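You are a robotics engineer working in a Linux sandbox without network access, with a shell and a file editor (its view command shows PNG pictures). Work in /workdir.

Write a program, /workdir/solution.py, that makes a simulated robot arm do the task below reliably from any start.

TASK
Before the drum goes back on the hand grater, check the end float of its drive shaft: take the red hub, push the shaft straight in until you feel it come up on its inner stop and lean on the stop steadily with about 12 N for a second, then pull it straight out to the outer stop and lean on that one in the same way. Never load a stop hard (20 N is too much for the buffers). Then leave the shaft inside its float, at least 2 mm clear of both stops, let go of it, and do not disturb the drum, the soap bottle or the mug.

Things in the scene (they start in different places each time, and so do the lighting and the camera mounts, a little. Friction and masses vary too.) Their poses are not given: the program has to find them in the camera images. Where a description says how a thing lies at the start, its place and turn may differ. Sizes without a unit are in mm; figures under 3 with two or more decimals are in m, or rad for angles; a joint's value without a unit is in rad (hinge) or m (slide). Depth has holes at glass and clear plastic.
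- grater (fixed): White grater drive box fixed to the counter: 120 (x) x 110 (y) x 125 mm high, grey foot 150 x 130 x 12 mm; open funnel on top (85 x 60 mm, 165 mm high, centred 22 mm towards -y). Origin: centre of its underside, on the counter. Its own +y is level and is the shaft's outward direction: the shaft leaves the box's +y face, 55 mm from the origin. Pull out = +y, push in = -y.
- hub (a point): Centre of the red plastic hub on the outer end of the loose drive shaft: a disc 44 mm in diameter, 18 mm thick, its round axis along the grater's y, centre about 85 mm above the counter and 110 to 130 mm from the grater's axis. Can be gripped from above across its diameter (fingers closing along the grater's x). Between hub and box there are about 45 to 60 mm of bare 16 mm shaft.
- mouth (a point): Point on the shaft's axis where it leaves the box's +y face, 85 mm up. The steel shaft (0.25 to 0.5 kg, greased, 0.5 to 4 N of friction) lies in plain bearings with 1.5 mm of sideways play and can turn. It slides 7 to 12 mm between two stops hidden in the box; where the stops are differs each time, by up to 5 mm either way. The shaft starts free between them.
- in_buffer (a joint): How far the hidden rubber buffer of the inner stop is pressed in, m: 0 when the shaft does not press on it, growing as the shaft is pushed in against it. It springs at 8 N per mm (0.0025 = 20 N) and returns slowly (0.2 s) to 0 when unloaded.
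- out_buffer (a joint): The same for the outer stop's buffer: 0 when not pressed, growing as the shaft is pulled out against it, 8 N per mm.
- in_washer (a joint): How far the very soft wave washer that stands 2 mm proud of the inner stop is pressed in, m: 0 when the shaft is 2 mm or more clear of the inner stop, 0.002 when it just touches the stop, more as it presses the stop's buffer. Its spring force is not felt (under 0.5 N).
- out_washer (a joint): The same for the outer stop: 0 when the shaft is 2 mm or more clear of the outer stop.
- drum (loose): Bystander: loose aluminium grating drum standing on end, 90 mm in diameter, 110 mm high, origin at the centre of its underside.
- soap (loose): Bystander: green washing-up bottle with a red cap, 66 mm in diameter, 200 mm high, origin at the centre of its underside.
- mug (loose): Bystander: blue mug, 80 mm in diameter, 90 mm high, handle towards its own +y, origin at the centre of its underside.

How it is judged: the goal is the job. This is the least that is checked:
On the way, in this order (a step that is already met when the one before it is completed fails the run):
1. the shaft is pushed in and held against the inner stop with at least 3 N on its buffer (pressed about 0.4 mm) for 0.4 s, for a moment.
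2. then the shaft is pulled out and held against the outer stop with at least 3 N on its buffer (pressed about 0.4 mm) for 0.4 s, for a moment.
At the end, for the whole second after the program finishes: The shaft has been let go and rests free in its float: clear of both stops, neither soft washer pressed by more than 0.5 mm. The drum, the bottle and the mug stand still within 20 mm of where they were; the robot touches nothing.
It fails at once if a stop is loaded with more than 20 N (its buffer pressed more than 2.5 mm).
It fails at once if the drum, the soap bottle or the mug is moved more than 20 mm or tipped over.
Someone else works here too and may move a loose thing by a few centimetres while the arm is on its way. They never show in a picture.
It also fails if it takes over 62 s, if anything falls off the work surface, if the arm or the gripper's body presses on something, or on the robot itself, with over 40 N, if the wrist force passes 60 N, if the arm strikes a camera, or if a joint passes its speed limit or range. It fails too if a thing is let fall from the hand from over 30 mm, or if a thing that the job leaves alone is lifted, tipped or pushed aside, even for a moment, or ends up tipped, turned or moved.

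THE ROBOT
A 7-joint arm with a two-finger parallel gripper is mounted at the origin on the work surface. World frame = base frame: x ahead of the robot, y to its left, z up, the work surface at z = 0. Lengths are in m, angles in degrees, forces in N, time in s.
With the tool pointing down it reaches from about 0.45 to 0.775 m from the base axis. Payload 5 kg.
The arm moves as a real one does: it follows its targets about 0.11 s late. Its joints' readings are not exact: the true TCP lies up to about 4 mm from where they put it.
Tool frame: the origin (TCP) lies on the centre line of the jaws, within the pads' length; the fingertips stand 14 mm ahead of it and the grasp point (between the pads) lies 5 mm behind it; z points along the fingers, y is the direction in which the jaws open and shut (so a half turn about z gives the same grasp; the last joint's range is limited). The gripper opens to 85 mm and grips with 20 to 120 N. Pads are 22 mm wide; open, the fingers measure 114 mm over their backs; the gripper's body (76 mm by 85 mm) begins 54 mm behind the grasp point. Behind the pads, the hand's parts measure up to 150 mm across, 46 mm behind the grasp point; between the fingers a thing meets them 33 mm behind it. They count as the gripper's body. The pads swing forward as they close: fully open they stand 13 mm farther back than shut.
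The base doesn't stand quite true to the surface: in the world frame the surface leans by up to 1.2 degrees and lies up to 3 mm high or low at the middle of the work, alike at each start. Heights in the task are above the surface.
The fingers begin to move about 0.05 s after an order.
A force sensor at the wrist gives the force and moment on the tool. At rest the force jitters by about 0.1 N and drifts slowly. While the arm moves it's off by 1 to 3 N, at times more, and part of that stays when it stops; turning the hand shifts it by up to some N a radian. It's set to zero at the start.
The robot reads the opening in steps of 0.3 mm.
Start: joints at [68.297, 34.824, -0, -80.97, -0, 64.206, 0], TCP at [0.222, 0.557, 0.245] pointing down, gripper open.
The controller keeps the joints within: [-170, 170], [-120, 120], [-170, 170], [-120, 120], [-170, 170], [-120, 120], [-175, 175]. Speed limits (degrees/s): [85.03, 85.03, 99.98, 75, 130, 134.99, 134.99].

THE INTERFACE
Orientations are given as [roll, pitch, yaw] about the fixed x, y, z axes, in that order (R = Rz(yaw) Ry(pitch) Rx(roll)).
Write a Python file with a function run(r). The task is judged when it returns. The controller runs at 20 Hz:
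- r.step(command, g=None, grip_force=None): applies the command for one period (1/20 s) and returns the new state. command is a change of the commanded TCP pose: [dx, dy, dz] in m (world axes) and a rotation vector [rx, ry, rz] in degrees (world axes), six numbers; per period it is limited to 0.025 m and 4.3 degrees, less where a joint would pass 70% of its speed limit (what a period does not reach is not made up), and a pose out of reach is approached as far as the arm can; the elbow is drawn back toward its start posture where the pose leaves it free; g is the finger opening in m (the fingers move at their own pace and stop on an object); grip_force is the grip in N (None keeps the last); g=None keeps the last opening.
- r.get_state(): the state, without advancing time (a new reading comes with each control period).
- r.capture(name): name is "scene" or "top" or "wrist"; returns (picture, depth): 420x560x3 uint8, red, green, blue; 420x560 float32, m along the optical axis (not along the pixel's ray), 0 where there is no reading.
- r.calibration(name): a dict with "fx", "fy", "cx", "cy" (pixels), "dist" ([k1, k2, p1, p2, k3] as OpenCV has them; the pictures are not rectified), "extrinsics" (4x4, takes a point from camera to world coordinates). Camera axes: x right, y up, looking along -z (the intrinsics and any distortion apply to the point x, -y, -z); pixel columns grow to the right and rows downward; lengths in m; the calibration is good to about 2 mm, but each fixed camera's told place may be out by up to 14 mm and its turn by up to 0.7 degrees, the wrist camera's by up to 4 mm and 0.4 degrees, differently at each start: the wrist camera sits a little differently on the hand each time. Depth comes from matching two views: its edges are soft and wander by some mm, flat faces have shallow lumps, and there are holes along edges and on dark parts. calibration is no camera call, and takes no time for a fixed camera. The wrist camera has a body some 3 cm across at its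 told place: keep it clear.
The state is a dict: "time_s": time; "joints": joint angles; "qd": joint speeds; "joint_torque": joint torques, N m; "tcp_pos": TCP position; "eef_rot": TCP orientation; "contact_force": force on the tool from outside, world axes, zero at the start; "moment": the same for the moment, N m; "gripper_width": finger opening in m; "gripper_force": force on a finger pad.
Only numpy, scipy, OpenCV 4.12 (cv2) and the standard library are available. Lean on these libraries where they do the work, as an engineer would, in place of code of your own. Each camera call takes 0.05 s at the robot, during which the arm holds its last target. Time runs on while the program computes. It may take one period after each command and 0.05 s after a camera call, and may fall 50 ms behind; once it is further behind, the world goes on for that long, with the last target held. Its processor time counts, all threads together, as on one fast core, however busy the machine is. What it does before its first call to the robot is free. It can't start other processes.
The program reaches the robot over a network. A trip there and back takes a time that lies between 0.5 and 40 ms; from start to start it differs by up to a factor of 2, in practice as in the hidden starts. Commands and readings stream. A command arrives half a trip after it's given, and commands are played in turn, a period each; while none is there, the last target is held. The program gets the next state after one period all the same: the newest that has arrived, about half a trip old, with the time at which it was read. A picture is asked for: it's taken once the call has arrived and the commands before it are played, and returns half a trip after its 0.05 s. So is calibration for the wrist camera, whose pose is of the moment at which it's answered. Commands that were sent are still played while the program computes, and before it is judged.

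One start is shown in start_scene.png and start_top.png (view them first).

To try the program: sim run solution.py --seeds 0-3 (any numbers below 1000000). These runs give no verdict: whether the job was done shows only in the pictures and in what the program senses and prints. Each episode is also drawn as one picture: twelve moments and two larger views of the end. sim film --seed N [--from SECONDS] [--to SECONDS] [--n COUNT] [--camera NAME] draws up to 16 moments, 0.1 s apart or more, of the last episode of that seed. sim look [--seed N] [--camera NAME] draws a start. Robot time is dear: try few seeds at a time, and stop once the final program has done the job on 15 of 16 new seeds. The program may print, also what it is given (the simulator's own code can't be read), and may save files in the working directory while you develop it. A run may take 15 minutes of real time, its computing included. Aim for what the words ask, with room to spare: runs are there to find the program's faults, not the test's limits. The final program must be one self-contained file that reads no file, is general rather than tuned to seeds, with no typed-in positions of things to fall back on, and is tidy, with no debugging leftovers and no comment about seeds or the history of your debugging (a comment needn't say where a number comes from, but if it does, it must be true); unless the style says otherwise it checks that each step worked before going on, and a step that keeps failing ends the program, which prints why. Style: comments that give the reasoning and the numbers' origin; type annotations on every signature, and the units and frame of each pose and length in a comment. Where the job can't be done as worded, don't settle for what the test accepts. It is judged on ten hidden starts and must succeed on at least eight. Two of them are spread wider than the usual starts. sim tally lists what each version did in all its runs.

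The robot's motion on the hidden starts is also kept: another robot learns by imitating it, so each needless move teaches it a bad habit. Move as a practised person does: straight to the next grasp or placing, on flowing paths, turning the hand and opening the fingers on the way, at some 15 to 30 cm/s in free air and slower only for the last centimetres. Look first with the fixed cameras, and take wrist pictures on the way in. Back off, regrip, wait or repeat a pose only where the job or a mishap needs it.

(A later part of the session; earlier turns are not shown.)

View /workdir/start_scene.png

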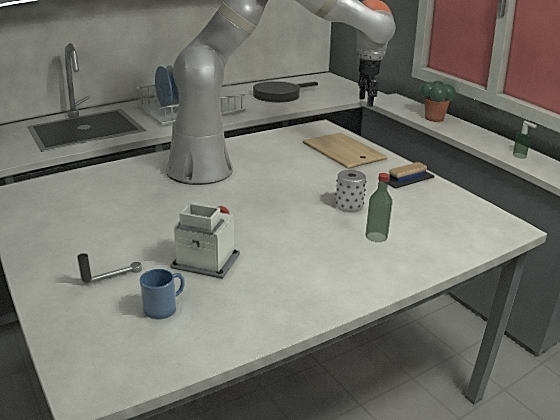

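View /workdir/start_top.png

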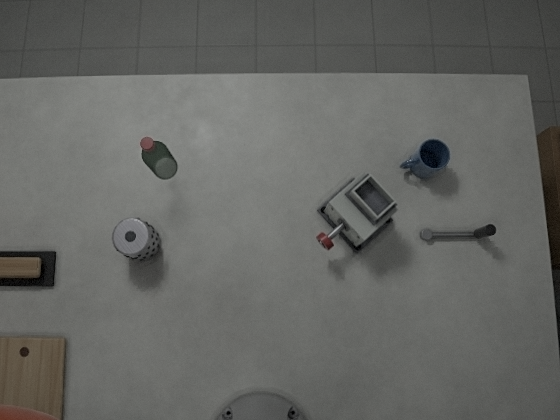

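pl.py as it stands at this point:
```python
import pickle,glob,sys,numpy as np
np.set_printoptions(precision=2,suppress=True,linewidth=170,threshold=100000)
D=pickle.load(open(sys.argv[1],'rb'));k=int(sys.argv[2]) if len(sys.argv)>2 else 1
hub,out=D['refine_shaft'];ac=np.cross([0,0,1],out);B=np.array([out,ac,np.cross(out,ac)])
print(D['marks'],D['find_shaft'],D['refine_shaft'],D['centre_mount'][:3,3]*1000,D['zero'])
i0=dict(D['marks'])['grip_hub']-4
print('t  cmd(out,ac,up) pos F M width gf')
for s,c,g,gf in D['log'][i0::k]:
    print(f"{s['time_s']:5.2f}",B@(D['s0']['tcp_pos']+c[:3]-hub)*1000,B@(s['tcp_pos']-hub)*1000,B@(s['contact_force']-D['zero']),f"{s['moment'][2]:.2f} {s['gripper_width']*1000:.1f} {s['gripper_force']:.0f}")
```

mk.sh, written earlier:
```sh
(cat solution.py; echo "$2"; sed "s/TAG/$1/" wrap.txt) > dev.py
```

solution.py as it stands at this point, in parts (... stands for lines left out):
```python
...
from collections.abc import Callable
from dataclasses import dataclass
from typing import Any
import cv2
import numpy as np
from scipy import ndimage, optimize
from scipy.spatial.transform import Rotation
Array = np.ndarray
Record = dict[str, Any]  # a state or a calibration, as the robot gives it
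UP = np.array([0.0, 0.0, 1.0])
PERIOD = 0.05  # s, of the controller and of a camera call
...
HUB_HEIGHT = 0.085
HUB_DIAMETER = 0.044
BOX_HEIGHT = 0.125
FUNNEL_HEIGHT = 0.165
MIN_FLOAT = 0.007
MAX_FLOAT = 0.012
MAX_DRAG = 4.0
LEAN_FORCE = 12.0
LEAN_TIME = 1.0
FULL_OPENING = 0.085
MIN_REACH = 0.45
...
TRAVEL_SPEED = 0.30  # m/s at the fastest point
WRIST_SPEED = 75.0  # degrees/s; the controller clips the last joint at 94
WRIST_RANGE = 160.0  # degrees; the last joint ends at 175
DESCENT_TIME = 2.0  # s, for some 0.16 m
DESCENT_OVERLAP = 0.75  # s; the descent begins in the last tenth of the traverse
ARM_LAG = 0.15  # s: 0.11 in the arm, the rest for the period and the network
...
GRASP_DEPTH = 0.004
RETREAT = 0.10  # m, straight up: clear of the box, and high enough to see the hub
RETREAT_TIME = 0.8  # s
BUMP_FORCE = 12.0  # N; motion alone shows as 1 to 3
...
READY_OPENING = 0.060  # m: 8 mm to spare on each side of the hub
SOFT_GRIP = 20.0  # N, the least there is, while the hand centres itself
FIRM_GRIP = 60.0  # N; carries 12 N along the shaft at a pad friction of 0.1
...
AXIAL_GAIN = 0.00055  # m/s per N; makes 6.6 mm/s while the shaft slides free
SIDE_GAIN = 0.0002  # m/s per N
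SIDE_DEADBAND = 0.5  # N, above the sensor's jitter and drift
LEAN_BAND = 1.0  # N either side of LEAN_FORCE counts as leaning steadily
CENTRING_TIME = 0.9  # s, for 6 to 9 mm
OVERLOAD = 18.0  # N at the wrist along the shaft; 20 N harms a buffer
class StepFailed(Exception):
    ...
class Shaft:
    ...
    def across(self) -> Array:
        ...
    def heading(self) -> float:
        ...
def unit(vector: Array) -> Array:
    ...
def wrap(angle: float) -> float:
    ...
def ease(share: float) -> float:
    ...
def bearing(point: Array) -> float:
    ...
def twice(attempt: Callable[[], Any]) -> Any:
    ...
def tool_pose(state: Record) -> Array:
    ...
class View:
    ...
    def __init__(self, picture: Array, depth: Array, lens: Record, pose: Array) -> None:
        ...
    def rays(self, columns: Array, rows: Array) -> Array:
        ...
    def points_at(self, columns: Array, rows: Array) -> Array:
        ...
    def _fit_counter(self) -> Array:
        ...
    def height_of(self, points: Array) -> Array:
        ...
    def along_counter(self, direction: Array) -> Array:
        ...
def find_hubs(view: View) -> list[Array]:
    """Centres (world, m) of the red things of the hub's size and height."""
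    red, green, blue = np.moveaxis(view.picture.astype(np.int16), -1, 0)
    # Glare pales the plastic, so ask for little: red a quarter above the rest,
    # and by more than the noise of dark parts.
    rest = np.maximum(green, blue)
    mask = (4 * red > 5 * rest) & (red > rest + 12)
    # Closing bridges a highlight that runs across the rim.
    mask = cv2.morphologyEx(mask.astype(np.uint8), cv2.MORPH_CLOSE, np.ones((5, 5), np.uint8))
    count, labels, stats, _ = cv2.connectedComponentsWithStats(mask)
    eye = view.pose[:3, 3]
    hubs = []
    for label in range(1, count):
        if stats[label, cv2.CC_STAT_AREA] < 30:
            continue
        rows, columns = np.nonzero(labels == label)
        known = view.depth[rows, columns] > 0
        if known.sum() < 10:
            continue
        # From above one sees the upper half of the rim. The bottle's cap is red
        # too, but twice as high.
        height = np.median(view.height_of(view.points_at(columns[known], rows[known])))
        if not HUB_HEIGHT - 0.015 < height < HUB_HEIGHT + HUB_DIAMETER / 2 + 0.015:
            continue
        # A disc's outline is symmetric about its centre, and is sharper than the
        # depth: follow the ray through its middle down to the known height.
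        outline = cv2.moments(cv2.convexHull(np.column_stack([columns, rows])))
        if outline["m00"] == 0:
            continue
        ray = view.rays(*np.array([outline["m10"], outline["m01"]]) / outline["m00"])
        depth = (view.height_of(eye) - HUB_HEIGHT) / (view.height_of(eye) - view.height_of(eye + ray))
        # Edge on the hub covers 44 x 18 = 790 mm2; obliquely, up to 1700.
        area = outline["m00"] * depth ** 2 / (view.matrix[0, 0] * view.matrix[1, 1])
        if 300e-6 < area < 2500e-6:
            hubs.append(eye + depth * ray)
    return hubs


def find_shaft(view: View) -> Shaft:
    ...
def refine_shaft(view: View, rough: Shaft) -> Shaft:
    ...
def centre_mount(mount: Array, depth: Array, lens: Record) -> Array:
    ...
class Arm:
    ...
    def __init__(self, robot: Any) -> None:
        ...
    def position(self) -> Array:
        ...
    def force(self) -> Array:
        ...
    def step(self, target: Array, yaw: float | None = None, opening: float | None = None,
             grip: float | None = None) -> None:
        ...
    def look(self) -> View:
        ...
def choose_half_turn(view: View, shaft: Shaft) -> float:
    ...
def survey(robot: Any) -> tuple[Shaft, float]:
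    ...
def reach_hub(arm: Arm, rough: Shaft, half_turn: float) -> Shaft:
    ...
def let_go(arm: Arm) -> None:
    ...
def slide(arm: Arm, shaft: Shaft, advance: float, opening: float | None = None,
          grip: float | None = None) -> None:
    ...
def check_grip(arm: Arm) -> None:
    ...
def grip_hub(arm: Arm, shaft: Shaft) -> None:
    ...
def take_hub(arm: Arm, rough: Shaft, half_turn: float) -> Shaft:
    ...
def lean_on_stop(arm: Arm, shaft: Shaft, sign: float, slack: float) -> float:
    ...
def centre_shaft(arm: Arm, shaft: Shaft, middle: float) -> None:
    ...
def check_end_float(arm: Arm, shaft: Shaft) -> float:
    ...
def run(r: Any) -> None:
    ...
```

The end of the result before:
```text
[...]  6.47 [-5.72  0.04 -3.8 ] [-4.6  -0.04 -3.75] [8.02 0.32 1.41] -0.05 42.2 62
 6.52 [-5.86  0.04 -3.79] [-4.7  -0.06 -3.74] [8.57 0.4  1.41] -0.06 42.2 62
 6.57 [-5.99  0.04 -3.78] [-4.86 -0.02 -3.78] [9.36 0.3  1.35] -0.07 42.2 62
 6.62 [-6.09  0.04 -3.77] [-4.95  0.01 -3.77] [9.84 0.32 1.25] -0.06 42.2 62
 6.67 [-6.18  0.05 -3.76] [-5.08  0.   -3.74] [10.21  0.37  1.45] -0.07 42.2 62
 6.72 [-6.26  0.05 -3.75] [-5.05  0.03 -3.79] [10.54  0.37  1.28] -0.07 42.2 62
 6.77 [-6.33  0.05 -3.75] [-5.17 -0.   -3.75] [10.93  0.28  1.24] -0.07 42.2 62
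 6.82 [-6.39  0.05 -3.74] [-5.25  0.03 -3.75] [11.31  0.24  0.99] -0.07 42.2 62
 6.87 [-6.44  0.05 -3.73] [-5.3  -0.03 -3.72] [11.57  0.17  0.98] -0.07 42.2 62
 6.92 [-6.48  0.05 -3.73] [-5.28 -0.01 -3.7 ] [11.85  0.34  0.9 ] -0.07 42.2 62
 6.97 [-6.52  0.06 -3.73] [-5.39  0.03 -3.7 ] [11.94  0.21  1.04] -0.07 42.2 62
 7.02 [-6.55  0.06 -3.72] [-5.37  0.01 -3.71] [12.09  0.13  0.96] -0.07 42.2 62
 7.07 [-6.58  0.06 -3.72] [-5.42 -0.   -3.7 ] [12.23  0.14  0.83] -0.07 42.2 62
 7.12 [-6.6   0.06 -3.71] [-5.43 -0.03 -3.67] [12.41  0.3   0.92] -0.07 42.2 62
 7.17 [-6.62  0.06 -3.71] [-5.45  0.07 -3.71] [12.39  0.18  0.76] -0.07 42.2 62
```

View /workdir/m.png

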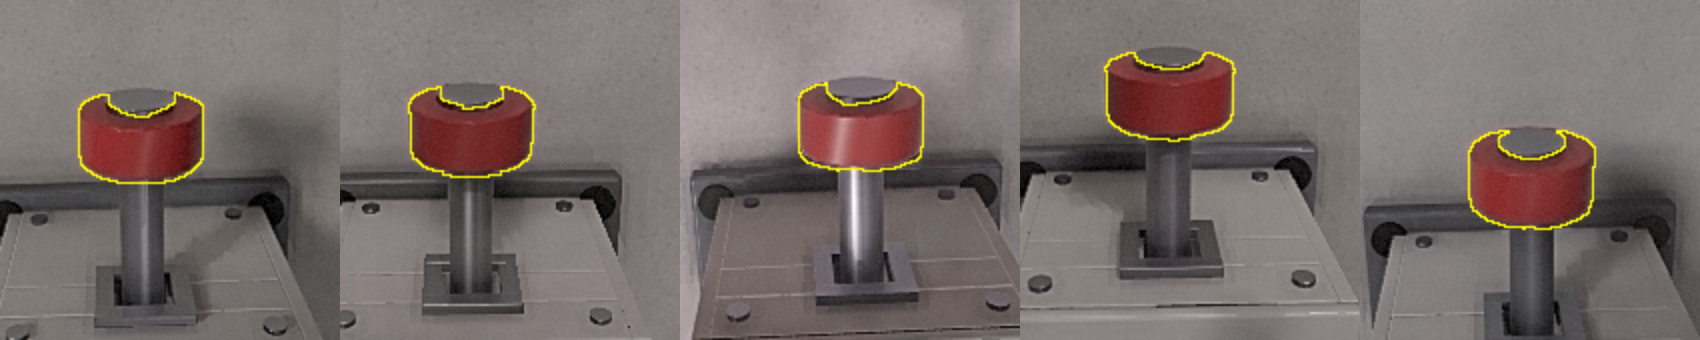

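```bash
cd /workdir; python3 - <<'E'
s=open('solution.py').read()
a=s.index("    red, green, blue = np.moveaxis");b=s.index("    # Closing bridges")
s=s[:a]+'''    # The grey counter gives the light's tint, which is taken out first.
    tint = np.mean(view.picture[::2, ::2][view.valid & (np.abs(view.heights) < 0.005)], axis=0)
    red, green, blue = np.moveaxis(view.picture * (tint.mean() / tint).astype(np.float32), -1, 0)
    # Glare pales the plastic, so ask for little: red 30 % above the rest, and
    # by more than the noise of dark parts.
    rest = np.maximum(green, blue)
    mask = (red > 1.3 * rest) & (red > rest + 12)
'''+s[b:]
open('solution.py','w').write(s)
import pickle,glob,time,numpy as np,cv2,old,solution as S
np.set_printoptions(precision=2,suppress=True)
for f in sorted(glob.glob('d/[bc]_*')):
    D=pickle.load(open(f,'rb'))
    for im,dep,pose,K,dist in D['views']:
        L=dict(fx=K[0,0],fy=K[1,1],cx=K[0,2],cy=K[1,2],dist=dist);t=time.process_time();v=S.View(im,dep,L,pose);h=S.find_hubs(v);t=time.process_time()-t
    tint=np.mean(im[::2,::2][v.valid&(abs(v.heights)<.005)],0);p=im[290:310,240:265].reshape(-1,3).mean(0);q=p/tint
    print(len(h),(h[0]-old.find_hubs(v)[0])*1000,round(t,3),p[0]/p[1:].max(),q[0]/q[1:].max())
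E
sed -i 's/g0=gap(_D.pop(.v.),\*first)/g0=gap(_D.pop("v"),*first) if not _D["choose_half_turn"] else np.nan/' wrap.txt
sh mk.sh f "WRIST_RANGE=110.0"; sim run dev.py --seeds 14
sh mk.sh m "
_rs=refine_shaft;_n0=[0]
def refine_shaft(v,r):
    s=_rs(v,r);_n0[0]+=1
    if _n0[0]==1: s.hub=s.hub+0.03*s.outward
    return s
"; sim run dev.py --seeds 21
```

```text
1 [ 0.13 -0.08 -0.  ] 0.025 1.0504111428091962 1.0008054494068126
1 [-0.    0.03  0.  ] 0.025 1.060446907573585 1.0050662374723367
1 [0.21 0.95 0.01] 0.024 1.1073676890417978 1.0367969563419097
1 [ 0.1   0.03 -0.  ] 0.025 1.0474097914216747 0.9944818931822693
1 [0.04 0.05 0.  ] 0.02 1.04054098959891 1.0039214725611272
seed 14: ran (16.12 s)
  peaks (forces smoothed over 0.04 s; joint_speed as a share of its limit): {'wrist_N': 12.45, 'joint_speed': 0.31}
  printed:
    Leant on the inner stop with 11.6 N (plus 0.7 N of drag).
    Leant on the outer stop with 11.7 N (plus 0.0 N of drag).
    End float 8.8 mm; the shaft is left in the middle of it.
    shift seen nan felt 2.17; axial 12.6 -12.0 side 3.1; maxjoint [68. 50. 20. 99. 13. 64. 41.] corr [ -2. -13.   2.] 138.2 138.2
    d/f_616_4.pkl
seed 14 drawn, picture: /workdir/pics/film_13_14.png
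1 run
seed 21: ran (20.9 s)
  peaks (forces smoothed over 0.04 s; joint_speed as a share of its limit): {'wrist_N': 12.75, 'joint_speed': 0.34}
  printed:
    Trying again: the hub is not in the fingers (opening 15.5 mm)
    Leant on the inner stop with 11.6 N (plus 0.9 N of drag).
    Leant on the outer stop with 11.8 N (plus 0.7 N of drag).
    End float 11.1 mm; the shaft is left in the middle of it.
    shift seen 2.38 felt 1.97; axial 12.9 -12.8 side 2.0; maxjoint [68. 47.  8. 97.  5. 64. 51.] corr [-13. -16.  -6.] 56.3 55.4
    d/m_584_83.pkl
seed 21 drawn, picture: /workdir/pics/film_14_21.png
1 run
```

View /workdir/pics/film_13_14.png

```bash
cd /workdir; sed -n 1,110p solution.py; python3 pl.py d/f_616_4.pkl 5; python3 -c "
import pickle,numpy as np
D=pickle.load(open('d/c_484_-119.pkl','rb'));L=D['log'][:105]
p=np.array([l[0]['tcp_pos'] for l in L]);t=np.array([l[0]['time_s'] for l in L])
print(t[0],(np.linalg.norm(np.diff(p,axis=0),axis=1)/np.diff(t)*100).round().astype(int))"
```

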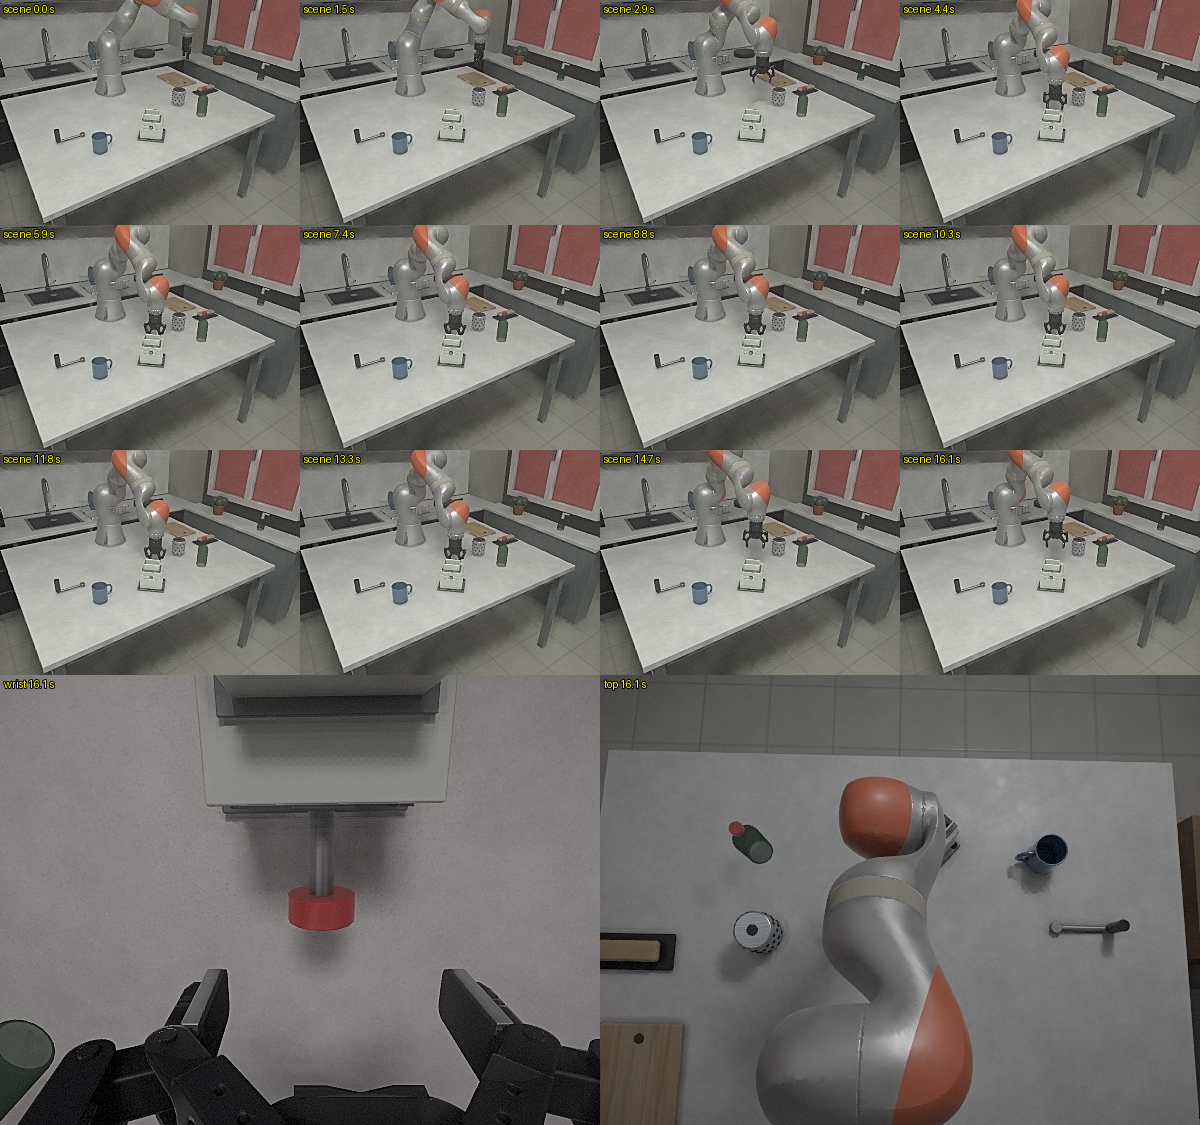

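```text
"""Check the end float of the grater's drive shaft by feel.

The top camera finds the hub, one wrist picture on the way down refines it,
and from the grip onwards the arm is steered by the wrist force.

Lengths are in m, forces in N, times in s and angles in degrees. Points and
directions are in the world (base) frame unless a comment says otherwise; a
"height" is measured from the counter, which leans a little in that frame.
"""
from collections.abc import Callable
from dataclasses import dataclass
from typing import Any

import cv2
import numpy as np
from scipy import ndimage, optimize
from scipy.spatial.transform import Rotation

Array = np.ndarray
Record = dict[str, Any]  # a state or a calibration, as the robot gives it

UP = np.array([0.0, 0.0, 1.0])
PERIOD = 0.05  # s, of the controller and of a camera call

# From the task's description (m, N, s).
HUB_HEIGHT = 0.085
HUB_DIAMETER = 0.044
BOX_HEIGHT = 0.125
FUNNEL_HEIGHT = 0.165
MIN_FLOAT = 0.007
MAX_FLOAT = 0.012
MAX_DRAG = 4.0
LEAN_FORCE = 12.0
LEAN_TIME = 1.0
FULL_OPENING = 0.085
MIN_REACH = 0.45

# Free motion.
TRAVEL_SPEED = 0.30  # m/s at the fastest point
WRIST_SPEED = 75.0  # degrees/s; the controller clips the last joint at 94
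WRIST_RANGE = 160.0  # degrees; the last joint ends at 175
DESCENT_TIME = 2.0  # s, for some 0.16 m
DESCENT_OVERLAP = 0.75  # s; the descent begins in the last tenth of the traverse
ARM_LAG = 0.15  # s: 0.11 in the arm, the rest for the period and the network
# At a 44 mm opening the pads stand a few mm farther back than shut, so the TCP
# goes below the hub's centre (m). The hub's top still clears the palm by 10 mm.
GRASP_DEPTH = 0.004
RETREAT = 0.10  # m, straight up: clear of the box, and high enough to see the hub
RETREAT_TIME = 0.8  # s
BUMP_FORCE = 12.0  # N; motion alone shows as 1 to 3

# Gripping.
READY_OPENING = 0.060  # m: 8 mm to spare on each side of the hub
SOFT_GRIP = 20.0  # N, the least there is, while the hand centres itself
FIRM_GRIP = 60.0  # N; carries 12 N along the shaft at a pad friction of 0.1

# Force control. Readings answer a command about 0.2 s late, so gain times
# stiffness has to stay near 2/s if the force is not to overshoot. Buffer and
# arm in series measure some 4 N/mm; sideways the arm alone is about twice that.
AXIAL_GAIN = 0.00055  # m/s per N; makes 6.6 mm/s while the shaft slides free
SIDE_GAIN = 0.0002  # m/s per N
SIDE_DEADBAND = 0.5  # N, above the sensor's jitter and drift
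LEAN_BAND = 1.0  # N either side of LEAN_FORCE counts as leaning steadily
CENTRING_TIME = 0.9  # s, for 6 to 9 mm
OVERLOAD = 18.0  # N at the wrist along the shaft; 20 N harms a buffer


class StepFailed(Exception):
    """A step did not work; the message says why."""


@dataclass
class Shaft:
    hub: Array  # centre of the hub, world, m
    outward: Array  # unit vector along the shaft, out of the box, world

    @property
    def across(self) -> Array:
        """Level unit vector square to the shaft, world."""
        return unit(np.cross(UP, self.outward))

    @property
    def heading(self) -> float:
        """Direction of `outward` about the world's z, degrees."""
        return bearing(self.outward)


def unit(vector: Array) -> Array:
    return vector / np.linalg.norm(vector)


def wrap(angle: float) -> float:
    """The same angle within +-180 degrees."""
    return (angle + 180.0) % 360.0 - 180.0


def ease(share: float) -> float:
    """0 to 1, at rest at both ends; its peak speed is 1.5 times its mean."""
    share = min(max(share, 0.0), 1.0)
    return share * share * (3.0 - 2.0 * share)


def bearing(point: Array) -> float:
    """Direction of a world point or vector about the world's z, degrees."""
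    return float(np.degrees(np.arctan2(point[1], point[0])))


def twice(attempt: Callable[[], Any]) -> Any:
    """The attempt's result, trying once more if it fails."""
    try:
[('find_shaft', 0), ('choose_half_turn', 0), ('centre_mount', 71), ('refine_shaft', 71), ('grip_hub', 93), ('lean_on_stop', 114), ('lean_on_stop', 163), ('centre_shaft', 240), ('let_go', 261)] (array([0.62, 0.  , 0.08]), array([-0.75,  0.67,  0.02])) (array([ 0.61, -0.01,  0.08]), array([-0.75,  0.67,  0.02])) [  75.2   -13.97 -128.49] [ 0.07  0.38 -0.13]
t  cmd(out,ac,up) pos F M width gf
 4.66 [-0.02  0.02 -1.51] [0.13 0.06 4.36] [ 0.13 -0.   -0.63] 0.00 60.0 0
 4.91 [-0.06  0.02 -4.02] [ 0.02  0.07 -3.73] [ 0.23  0.06 -0.27] 0.00 60.0 0
 5.16 [-0.06  0.02 -4.02] [-0.02 -0.   -4.  ] [ 0.18 -0.   -0.08] -0.00 53.7 0
 5.41 [-0.06  0.02 -4.02] [-0.03  0.01 -4.01] [ 0.13 -0.    0.2 ] 0.00 47.1 0
 5.66 [-0.06  0.02 -4.02] [-0.02  0.   -3.98] [ 0.19 -0.08  0.62] 0.01 43.3 20
 5.91 [-0.39  0.02 -4.  ] [-0.06  0.01 -3.93] [0.32 0.01 1.12] -0.01 42.2 62
 6.16 [-1.96  0.02 -3.96] [-1.14  0.02 -3.92] [0.73 0.04 1.22] 0.01 42.2 62
 6.41 [-3.59  0.02 -3.93] [-2.71  0.02 -3.92] [ 2.42 -0.02  1.53] 0.01 42.2 62
 6.66 [-4.65  0.03 -3.84] [-3.59  0.02 -3.98] [8.12 0.18 3.1 ] -0.03 42.2 63
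 6.91 [-5.11  0.03 -3.72] [-4.04  0.03 -3.96] [10.57  0.23  2.47] -0.02 42.2 63
 7.16 [-5.33  0.04 -3.64] [-4.27  0.01 -3.88] [11.5   0.04  1.88] -0.01 42.2 63
 7.41 [-5.47  0.04 -3.58] [-4.35  0.01 -3.85] [11.96  0.02  1.52] 0.00 42.2 62
 7.66 [-5.55  0.04 -3.54] [-4.4   0.01 -3.8 ] [12.36 -0.09  0.81] 0.00 42.2 62
 7.91 [-5.6   0.04 -3.52] [-4.42  0.02 -3.82] [12.52 -0.01  0.85] 0.01 42.2 62
 8.16 [-5.63  0.04 -3.51] [-4.48  0.03 -3.82] [12.55 -0.18  0.65] 0.02 42.2 62
 8.41 [-4.98  0.04 -3.5 ] [-4.49  0.03 -3.77] [11.58 -0.17  0.44] 0.03 42.2 62
 8.66 [-3.33  0.03 -3.51] [-3.53 -0.   -3.66] [ 5.01 -0.34 -0.62] 0.04 42.2 62
 8.91 [-1.69  0.03 -3.51] [-2.45  0.02 -3.52] [-0.11  0.16 -1.14] 0.02 42.2 62
 9.16 [-0.05  0.04 -3.54] [-0.82  0.05 -3.53] [-0.27  0.1  -1.02] 0.00 42.2 62
 9.41 [ 1.58  0.04 -3.57] [ 0.8   0.1  -3.58] [-0.19  0.1  -0.94] 0.00 42.2 62
 9.66 [ 3.21  0.04 -3.58] [ 2.42  0.08 -3.57] [-0.37 -0.06 -0.65] 0.00 42.2 62
 9.91 [ 4.83  0.04 -3.59] [ 4.11  0.06 -3.62] [ 0.05  0.24 -0.95] 0.01 42.2 62
10.16 [ 6.45  0.04 -3.61] [ 5.71  0.05 -3.61] [-0.35 -0.01 -0.71] 0.00 42.2 62
10.41 [ 8.    0.05 -3.63] [ 7.13  0.07 -3.61] [-3.5   0.07 -1.23] -0.00 42.2 62
10.66 [ 8.9   0.05 -3.67] [ 7.98  0.06 -3.52] [-8.22  0.02 -1.72] 0.00 42.2 62
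10.91 [ 9.27  0.05 -3.74] [ 8.28  0.07 -3.5 ] [-10.33   0.25  -1.72] -0.04 42.2 62
11.16 [ 9.43  0.06 -3.79] [ 8.38  0.07 -3.49] [-11.22   0.27  -1.59] -0.03 42.2 62
11.41 [ 9.51  0.07 -3.85] [ 8.52  0.11 -3.59] [-11.53   0.15  -1.48] -0.02 42.2 62
11.66 [ 9.56  0.07 -3.89] [ 8.56  0.12 -3.62] [-11.79   0.19  -1.44] -0.02 42.2 62
11.91 [ 9.58  0.08 -3.93] [ 8.58  0.09 -3.66] [-11.93   0.12  -1.14] -0.02 42.2 62
12.16 [ 9.59  0.08 -3.96] [ 8.59  0.11 -3.66] [-11.83   0.18  -0.99] -0.02 42.2 62
12.41 [ 8.19  0.09 -3.98] [ 8.29  0.11 -3.7 ] [-8.6   0.42 -0.27] -0.02 42.2 62
12.66 [ 5.26  0.09 -3.97] [ 6.76  0.1  -3.94] [0.64 0.11 0.73] 0.00 42.2 62
12.91 [ 2.72  0.09 -3.96] [ 3.86  0.1  -3.91] [ 0.89 -0.1   0.77] 0.00 42.2 62
13.16 [ 2.17  0.09 -3.94] [ 2.3   0.11 -3.95] [ 0.77 -0.07  0.87] 0.01 42.2 62
13.41 [ 2.17  0.09 -3.94] [ 2.2   0.1  -3.94] [0.35 0.01 0.09] 0.01 59.1 0
13.66 [ 2.54  0.09 19.25] [2.43 0.22 3.71] [ 0.15 -0.05 -1.27] -0.00 85.0 0
13.91 [ 3.27  0.09 64.4 ] [ 2.92  0.11 41.92] [-0.88 -0.69 -0.08] 0.00 85.0 0
14.16 [ 3.76  0.09 94.91] [ 3.47  0.   83.49] [-0.73  0.36  0.96] 0.00 85.0 0
0.15 [ 0  1  2  3  4  6  7  9 10 11 13 14 15 16 17 18 19 20 21 22 23 23 24 25
 26 26 27 27 28 28 29 29 29 29 30 30 30 30 30 30 30 30 30 30 29 29 29 28
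 28 27 27 26 26 25 24 24 23 22 21 20 19 18 17 16 16 15 14 13 12 12 11 11
 11 11 11 10  4  7 11 12 13 14 14 14 13 13 12 11 10  9  8  7  7  6  5  4
  3  2  1  0  0  0  0  0]
```

```bash
cd /workdir; sed -i 's/arm in series measure some 4 N\/mm; sideways the arm alone is about twice that./arm in series measure some 4 N\/mm; the arm alone, which sets the side gain, 11./; s/still clears the palm by 10 mm/still clears the palm by 12 mm/' solution.py; python3 -m pyflakes solution.py 2>/dev/null; sim run solution.py --seeds 1000-1007 | grep -v drawn
```

```text
seed 1000: ran (15.2 s)
  peaks (forces smoothed over 0.04 s; joint_speed as a share of its limit): {'wrist_N': 12.79, 'joint_speed': 0.36}
  printed:
    Leant on the inner stop with 11.7 N (plus 0.8 N of drag).
    Leant on the outer stop with 11.8 N (plus 0.6 N of drag).
    End float 9.3 mm; the shaft is left in the middle of it.
seed 1001: ran (16.51 s)
  peaks (forces smoothed over 0.04 s; joint_speed as a share of its limit): {'wrist_N': 12.68, 'joint_speed': 0.38}
  printed:
    Leant on the inner stop with 11.6 N (plus 0.7 N of drag).
    Leant on the outer stop with 11.8 N (plus 0.4 N of drag).
    End float 7.0 mm; the shaft is left in the middle of it.
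seed 1002: ran (15.4 s)
  peaks (forces smoothed over 0.04 s; joint_speed as a share of its limit): {'wrist_N': 12.88, 'joint_speed': 0.44}
  printed:
    Leant on the inner stop with 11.9 N (plus 0.7 N of drag).
    Leant on the outer stop with 11.7 N (plus 0.6 N of drag).
    End float 10.6 mm; the shaft is left in the middle of it.
seed 1003: ran (15.72 s)
  peaks (forces smoothed over 0.04 s; joint_speed as a share of its limit): {'wrist_N': 13.07, 'joint_speed': 0.38}
  printed:
    Leant on the inner stop with 11.6 N (plus 1.0 N of drag).
    Leant on the outer stop with 11.8 N (plus 1.0 N of drag).
    End float 11.2 mm; the shaft is left in the middle of it.
seed 1004: ran (16.27 s)
  peaks (forces smoothed over 0.04 s; joint_speed as a share of its limit): {'wrist_N': 13.14, 'joint_speed': 0.38}
  printed:
    Leant on the inner stop with 11.6 N (plus 1.3 N of drag).
    Leant on the outer stop with 12.0 N (plus 0.7 N of drag).
    End float 7.9 mm; the shaft is left in the middle of it.
seed 1005: ran (15.56 s)
  peaks (forces smoothed over 0.04 s; joint_speed as a share of its limit): {'wrist_N': 13.14, 'joint_speed': 0.37}
  printed:
    Leant on the inner stop with 11.7 N (plus 1.3 N of drag).
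    Leant on the outer stop with 11.8 N (plus 0.7 N of drag).
    End float 9.9 mm; the shaft is left in the middle of it.
seed 1006: ran (16.49 s)
  peaks (forces smoothed over 0.04 s; joint_speed as a share of its limit): {'wrist_N': 12.69, 'joint_speed': 0.36}
  printed:
    Leant on the inner stop with 11.7 N (plus 0.7 N of drag).
    Leant on the outer stop with 11.9 N (plus 0.5 N of drag).
    End float 9.8 mm; the shaft is left in the middle of it.
seed 1007: ran (15.61 s)
  peaks (forces smoothed over 0.04 s; joint_speed as a share of its limit): {'wrist_N': 13.04, 'joint_speed': 0.36}
  printed:
    Leant on the inner stop with 11.7 N (plus 1.3 N of drag).
    Leant on the outer stop with 11.7 N (plus 1.0 N of drag).
    End float 8.4 mm; the shaft is left in the middle of it.
8 run
```

```bash
cd /workdir; sim run solution.py --seeds 1008-1015; sim tally
```

```text
seed 1008: ran (14.15 s)
  peaks (forces smoothed over 0.04 s; joint_speed as a share of its limit): {'wrist_N': 13.0, 'joint_speed': 0.48}
  printed:
    Leant on the inner stop with 11.8 N (plus 0.7 N of drag).
    Leant on the outer stop with 11.9 N (plus 0.5 N of drag).
    End float 7.5 mm; the shaft is left in the middle of it.
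seed 1009: ran (14.75 s)
  peaks (forces smoothed over 0.04 s; joint_speed as a share of its limit): {'wrist_N': 13.1, 'joint_speed': 0.41}
  printed:
    Leant on the inner stop with 11.8 N (plus 1.2 N of drag).
    Leant on the outer stop with 11.9 N (plus 0.8 N of drag).
    End float 6.7 mm; the shaft is left in the middle of it.
seed 1010: ran (15.49 s)
  peaks (forces smoothed over 0.04 s; joint_speed as a share of its limit): {'wrist_N': 12.56, 'joint_speed': 0.53}
  printed:
    Leant on the inner stop with 11.6 N (plus 0.7 N of drag).
    Leant on the outer stop with 11.7 N (plus 0.4 N of drag).
    End float 6.7 mm; the shaft is left in the middle of it.
seed 1011: ran (16.11 s)
  peaks (forces smoothed over 0.04 s; joint_speed as a share of its limit): {'wrist_N': 12.9, 'joint_speed': 0.36}
  printed:
    Leant on the inner stop with 11.7 N (plus 0.9 N of drag).
    Leant on the outer stop with 11.7 N (plus 0.6 N of drag).
    End float 11.2 mm; the shaft is left in the middle of it.
seed 1012: ran (15.42 s)
  peaks (forces smoothed over 0.04 s; joint_speed as a share of its limit): {'wrist_N': 12.49, 'joint_speed': 0.51}
  printed:
    Leant on the inner stop with 11.6 N (plus 0.6 N of drag).
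    Leant on the outer stop with 11.8 N (plus 0.3 N of drag).
    End float 11.1 mm; the shaft is left in the middle of it.
seed 1013: ran (16.95 s)
  peaks (forces smoothed over 0.04 s; joint_speed as a share of its limit): {'wrist_N': 13.59, 'joint_speed': 0.37}
  printed:
    Leant on the inner stop with 11.7 N (plus 1.6 N of drag).
    Leant on the outer stop with 12.0 N (plus 1.1 N of drag).
    End float 10.6 mm; the shaft is left in the middle of it.
seed 1014: ran (15.36 s)
  peaks (forces smoothed over 0.04 s; joint_speed as a share of its limit): {'wrist_N': 12.83, 'joint_speed': 0.49}
  printed:
    Leant on the inner stop with 11.7 N (plus 0.8 N of drag).
    Leant on the outer stop with 11.8 N (plus 0.7 N of drag).
    End float 9.5 mm; the shaft is left in the middle of it.
seed 1015: ran (14.82 s)
  peaks (forces smoothed over 0.04 s; joint_speed as a share of its limit): {'wrist_N': 13.0, 'joint_speed': 0.37}
  printed:
    Leant on the inner stop with 11.7 N (plus 1.0 N of drag).
    Leant on the outer stop with 11.9 N (plus 0.6 N of drag).
    End float 8.0 mm; the shaft is left in the middle of it.
seed 1008 drawn, picture: /workdir/pics/film_30_1008.png
seed 1009 drawn, picture: /workdir/pics/film_30_1009.png
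seed 1010 drawn, picture: /workdir/pics/film_30_1010.png
seed 1011 drawn, picture: /workdir/pics/film_30_1011.png
seed 1012 drawn, picture: /workdir/pics/film_30_1012.png
seed 1013 drawn, picture: /workdir/pics/film_30_1013.png
seed 1014 drawn, picture: /workdir/pics/film_30_1014.png
seed 1015 drawn, picture: /workdir/pics/film_30_1015.png
8 run
version 1, grab.py: 4 runs, on seeds 0-3; peak wrist force 0 N, highest fall 0 mm, largest shift of a thing to be left alone 0 mm
version 2, a1.py: 3 runs, on seeds 0-2; peak wrist force 2 N, highest fall 0 mm, largest shift of a thing to be left alone 0 mm
version 3, dev.py: 1 runs, on seeds 0; peak wrist force 12 N, highest fall 0 mm, largest shift of a thing to be left alone 2 mm
version 4, dev.py: 4 runs, on seeds 1-4; peak wrist force 13 N, highest fall 0 mm, largest shift of a thing to be left alone 2 mm
version 5, dev.py: 1 runs, on seeds 14; peak wrist force 12 N, highest fall 0 mm, largest shift of a thing to be left alone 2 mm
version 6, dev.py: 1 runs, on seeds 21; peak wrist force 13 N, highest fall 0 mm, largest shift of a thing to be left alone 2 mm
version 7, solution.py as it stands: 16 runs, on seeds 1000-1015; peak wrist force 14 N, highest fall 0 mm, largest shift of a thing to be left alone 3 mm
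```

```bash
cd /workdir; (cat solution.py; cat <<'E'

_cs=centre_shaft;_run=run
def centre_shaft(arm,shaft,middle):
    print('middle was',1000*(middle-shaft.hub@shaft.outward));_cs(arm,shaft,shaft.hub@shaft.outward)
def run(r):
    a=r.capture('scene')[0];_run(r);b=r.capture('scene')[0]
    cv2.imwrite('m.png',np.hstack([a,b,np.clip(cv2.absdiff(a,b).astype(int)*4,0,255).astype(np.uint8)])[...,::-1])
E
) > dev.py; sim run dev.py --seeds 0; sim tally | tail -1
```

View /workdir/m.png

View /workdir/pics/film_30_1010.png

```text
seed 0: ran (16.12 s)
  peaks (forces smoothed over 0.04 s; joint_speed as a share of its limit): {'wrist_N': 12.88, 'joint_speed': 0.35}
  printed:
    Leant on the inner stop with 11.7 N (plus 1.0 N of drag).
    Leant on the outer stop with 11.8 N (plus 0.9 N of drag).
    middle was 2.463814712800605
    End float 9.3 mm; the shaft is left in the middle of it.
seed 0 drawn, picture: /workdir/pics/film_31_0.png
1 run
version 8, dev.py: 1 runs, on seeds 0; peak wrist force 13 N, highest fall 0 mm, largest shift of a thing to be left alone 1 mm
```

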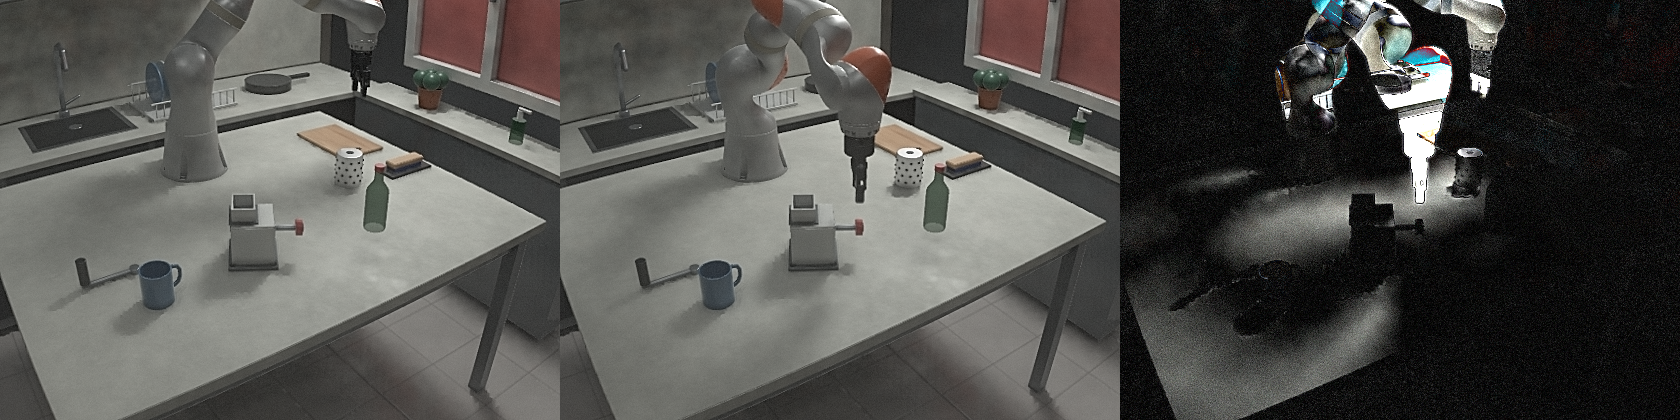

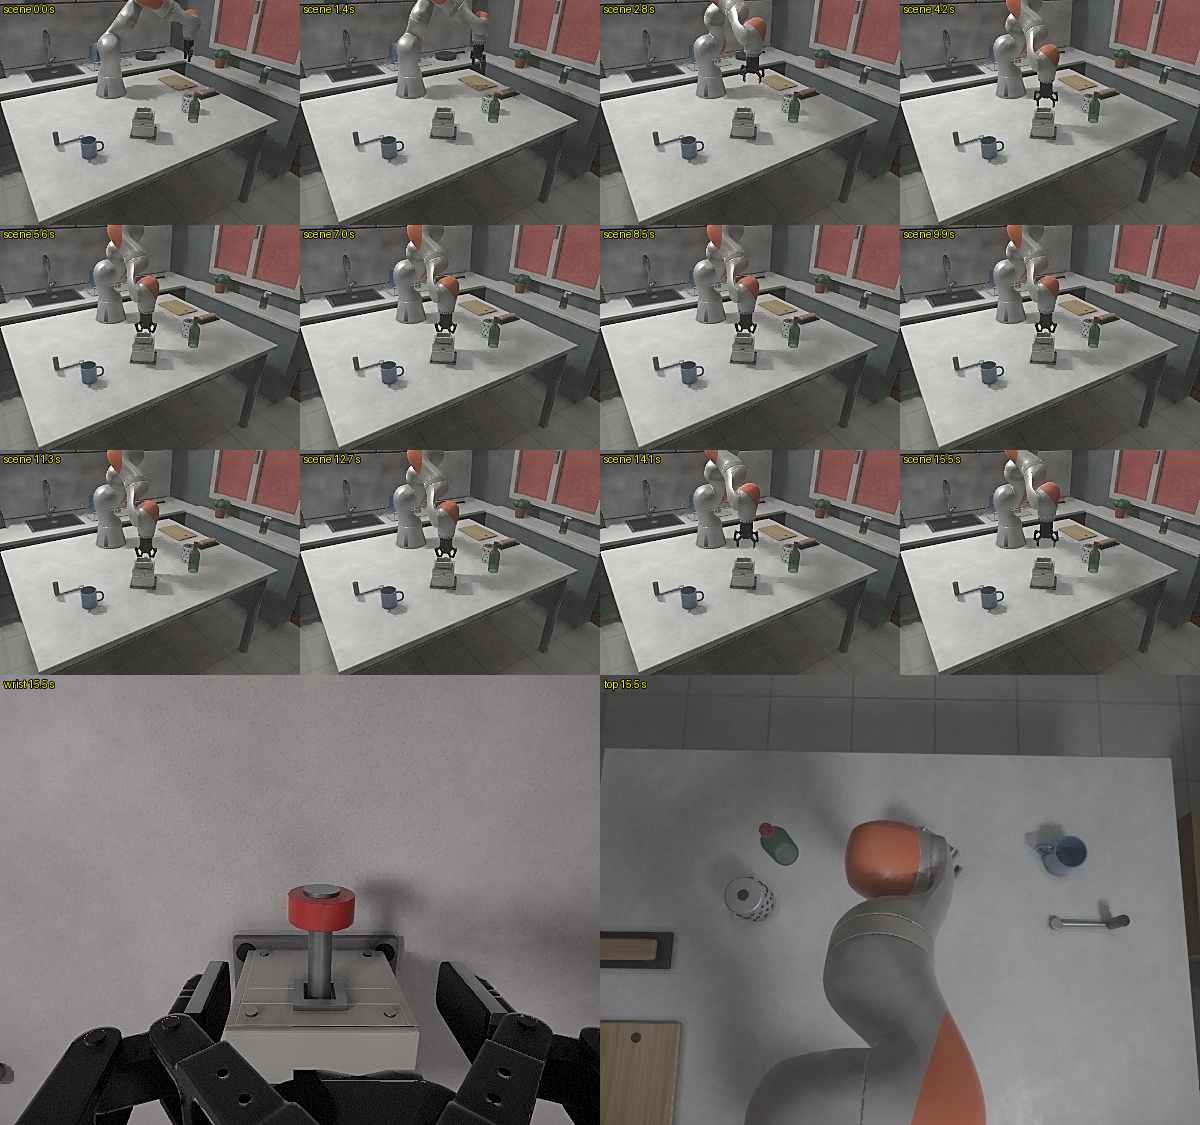

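```bash
cd /workdir; rm -rf d __pycache__ a1.py dev.py ed.py grab.py looks.txt m.png mk.sh old.py pl.py t.py v.py v2.py wrap.txt; ls; sim tally | grep stands
```

```text
pics
solution.py
start_scene.png
start_top.png
version 7, solution.py as it stands: 16 runs, on seeds 1000-1015; peak wrist force 14 N, highest fall 0 mm, largest shift of a thing to be left alone 3 mm
```

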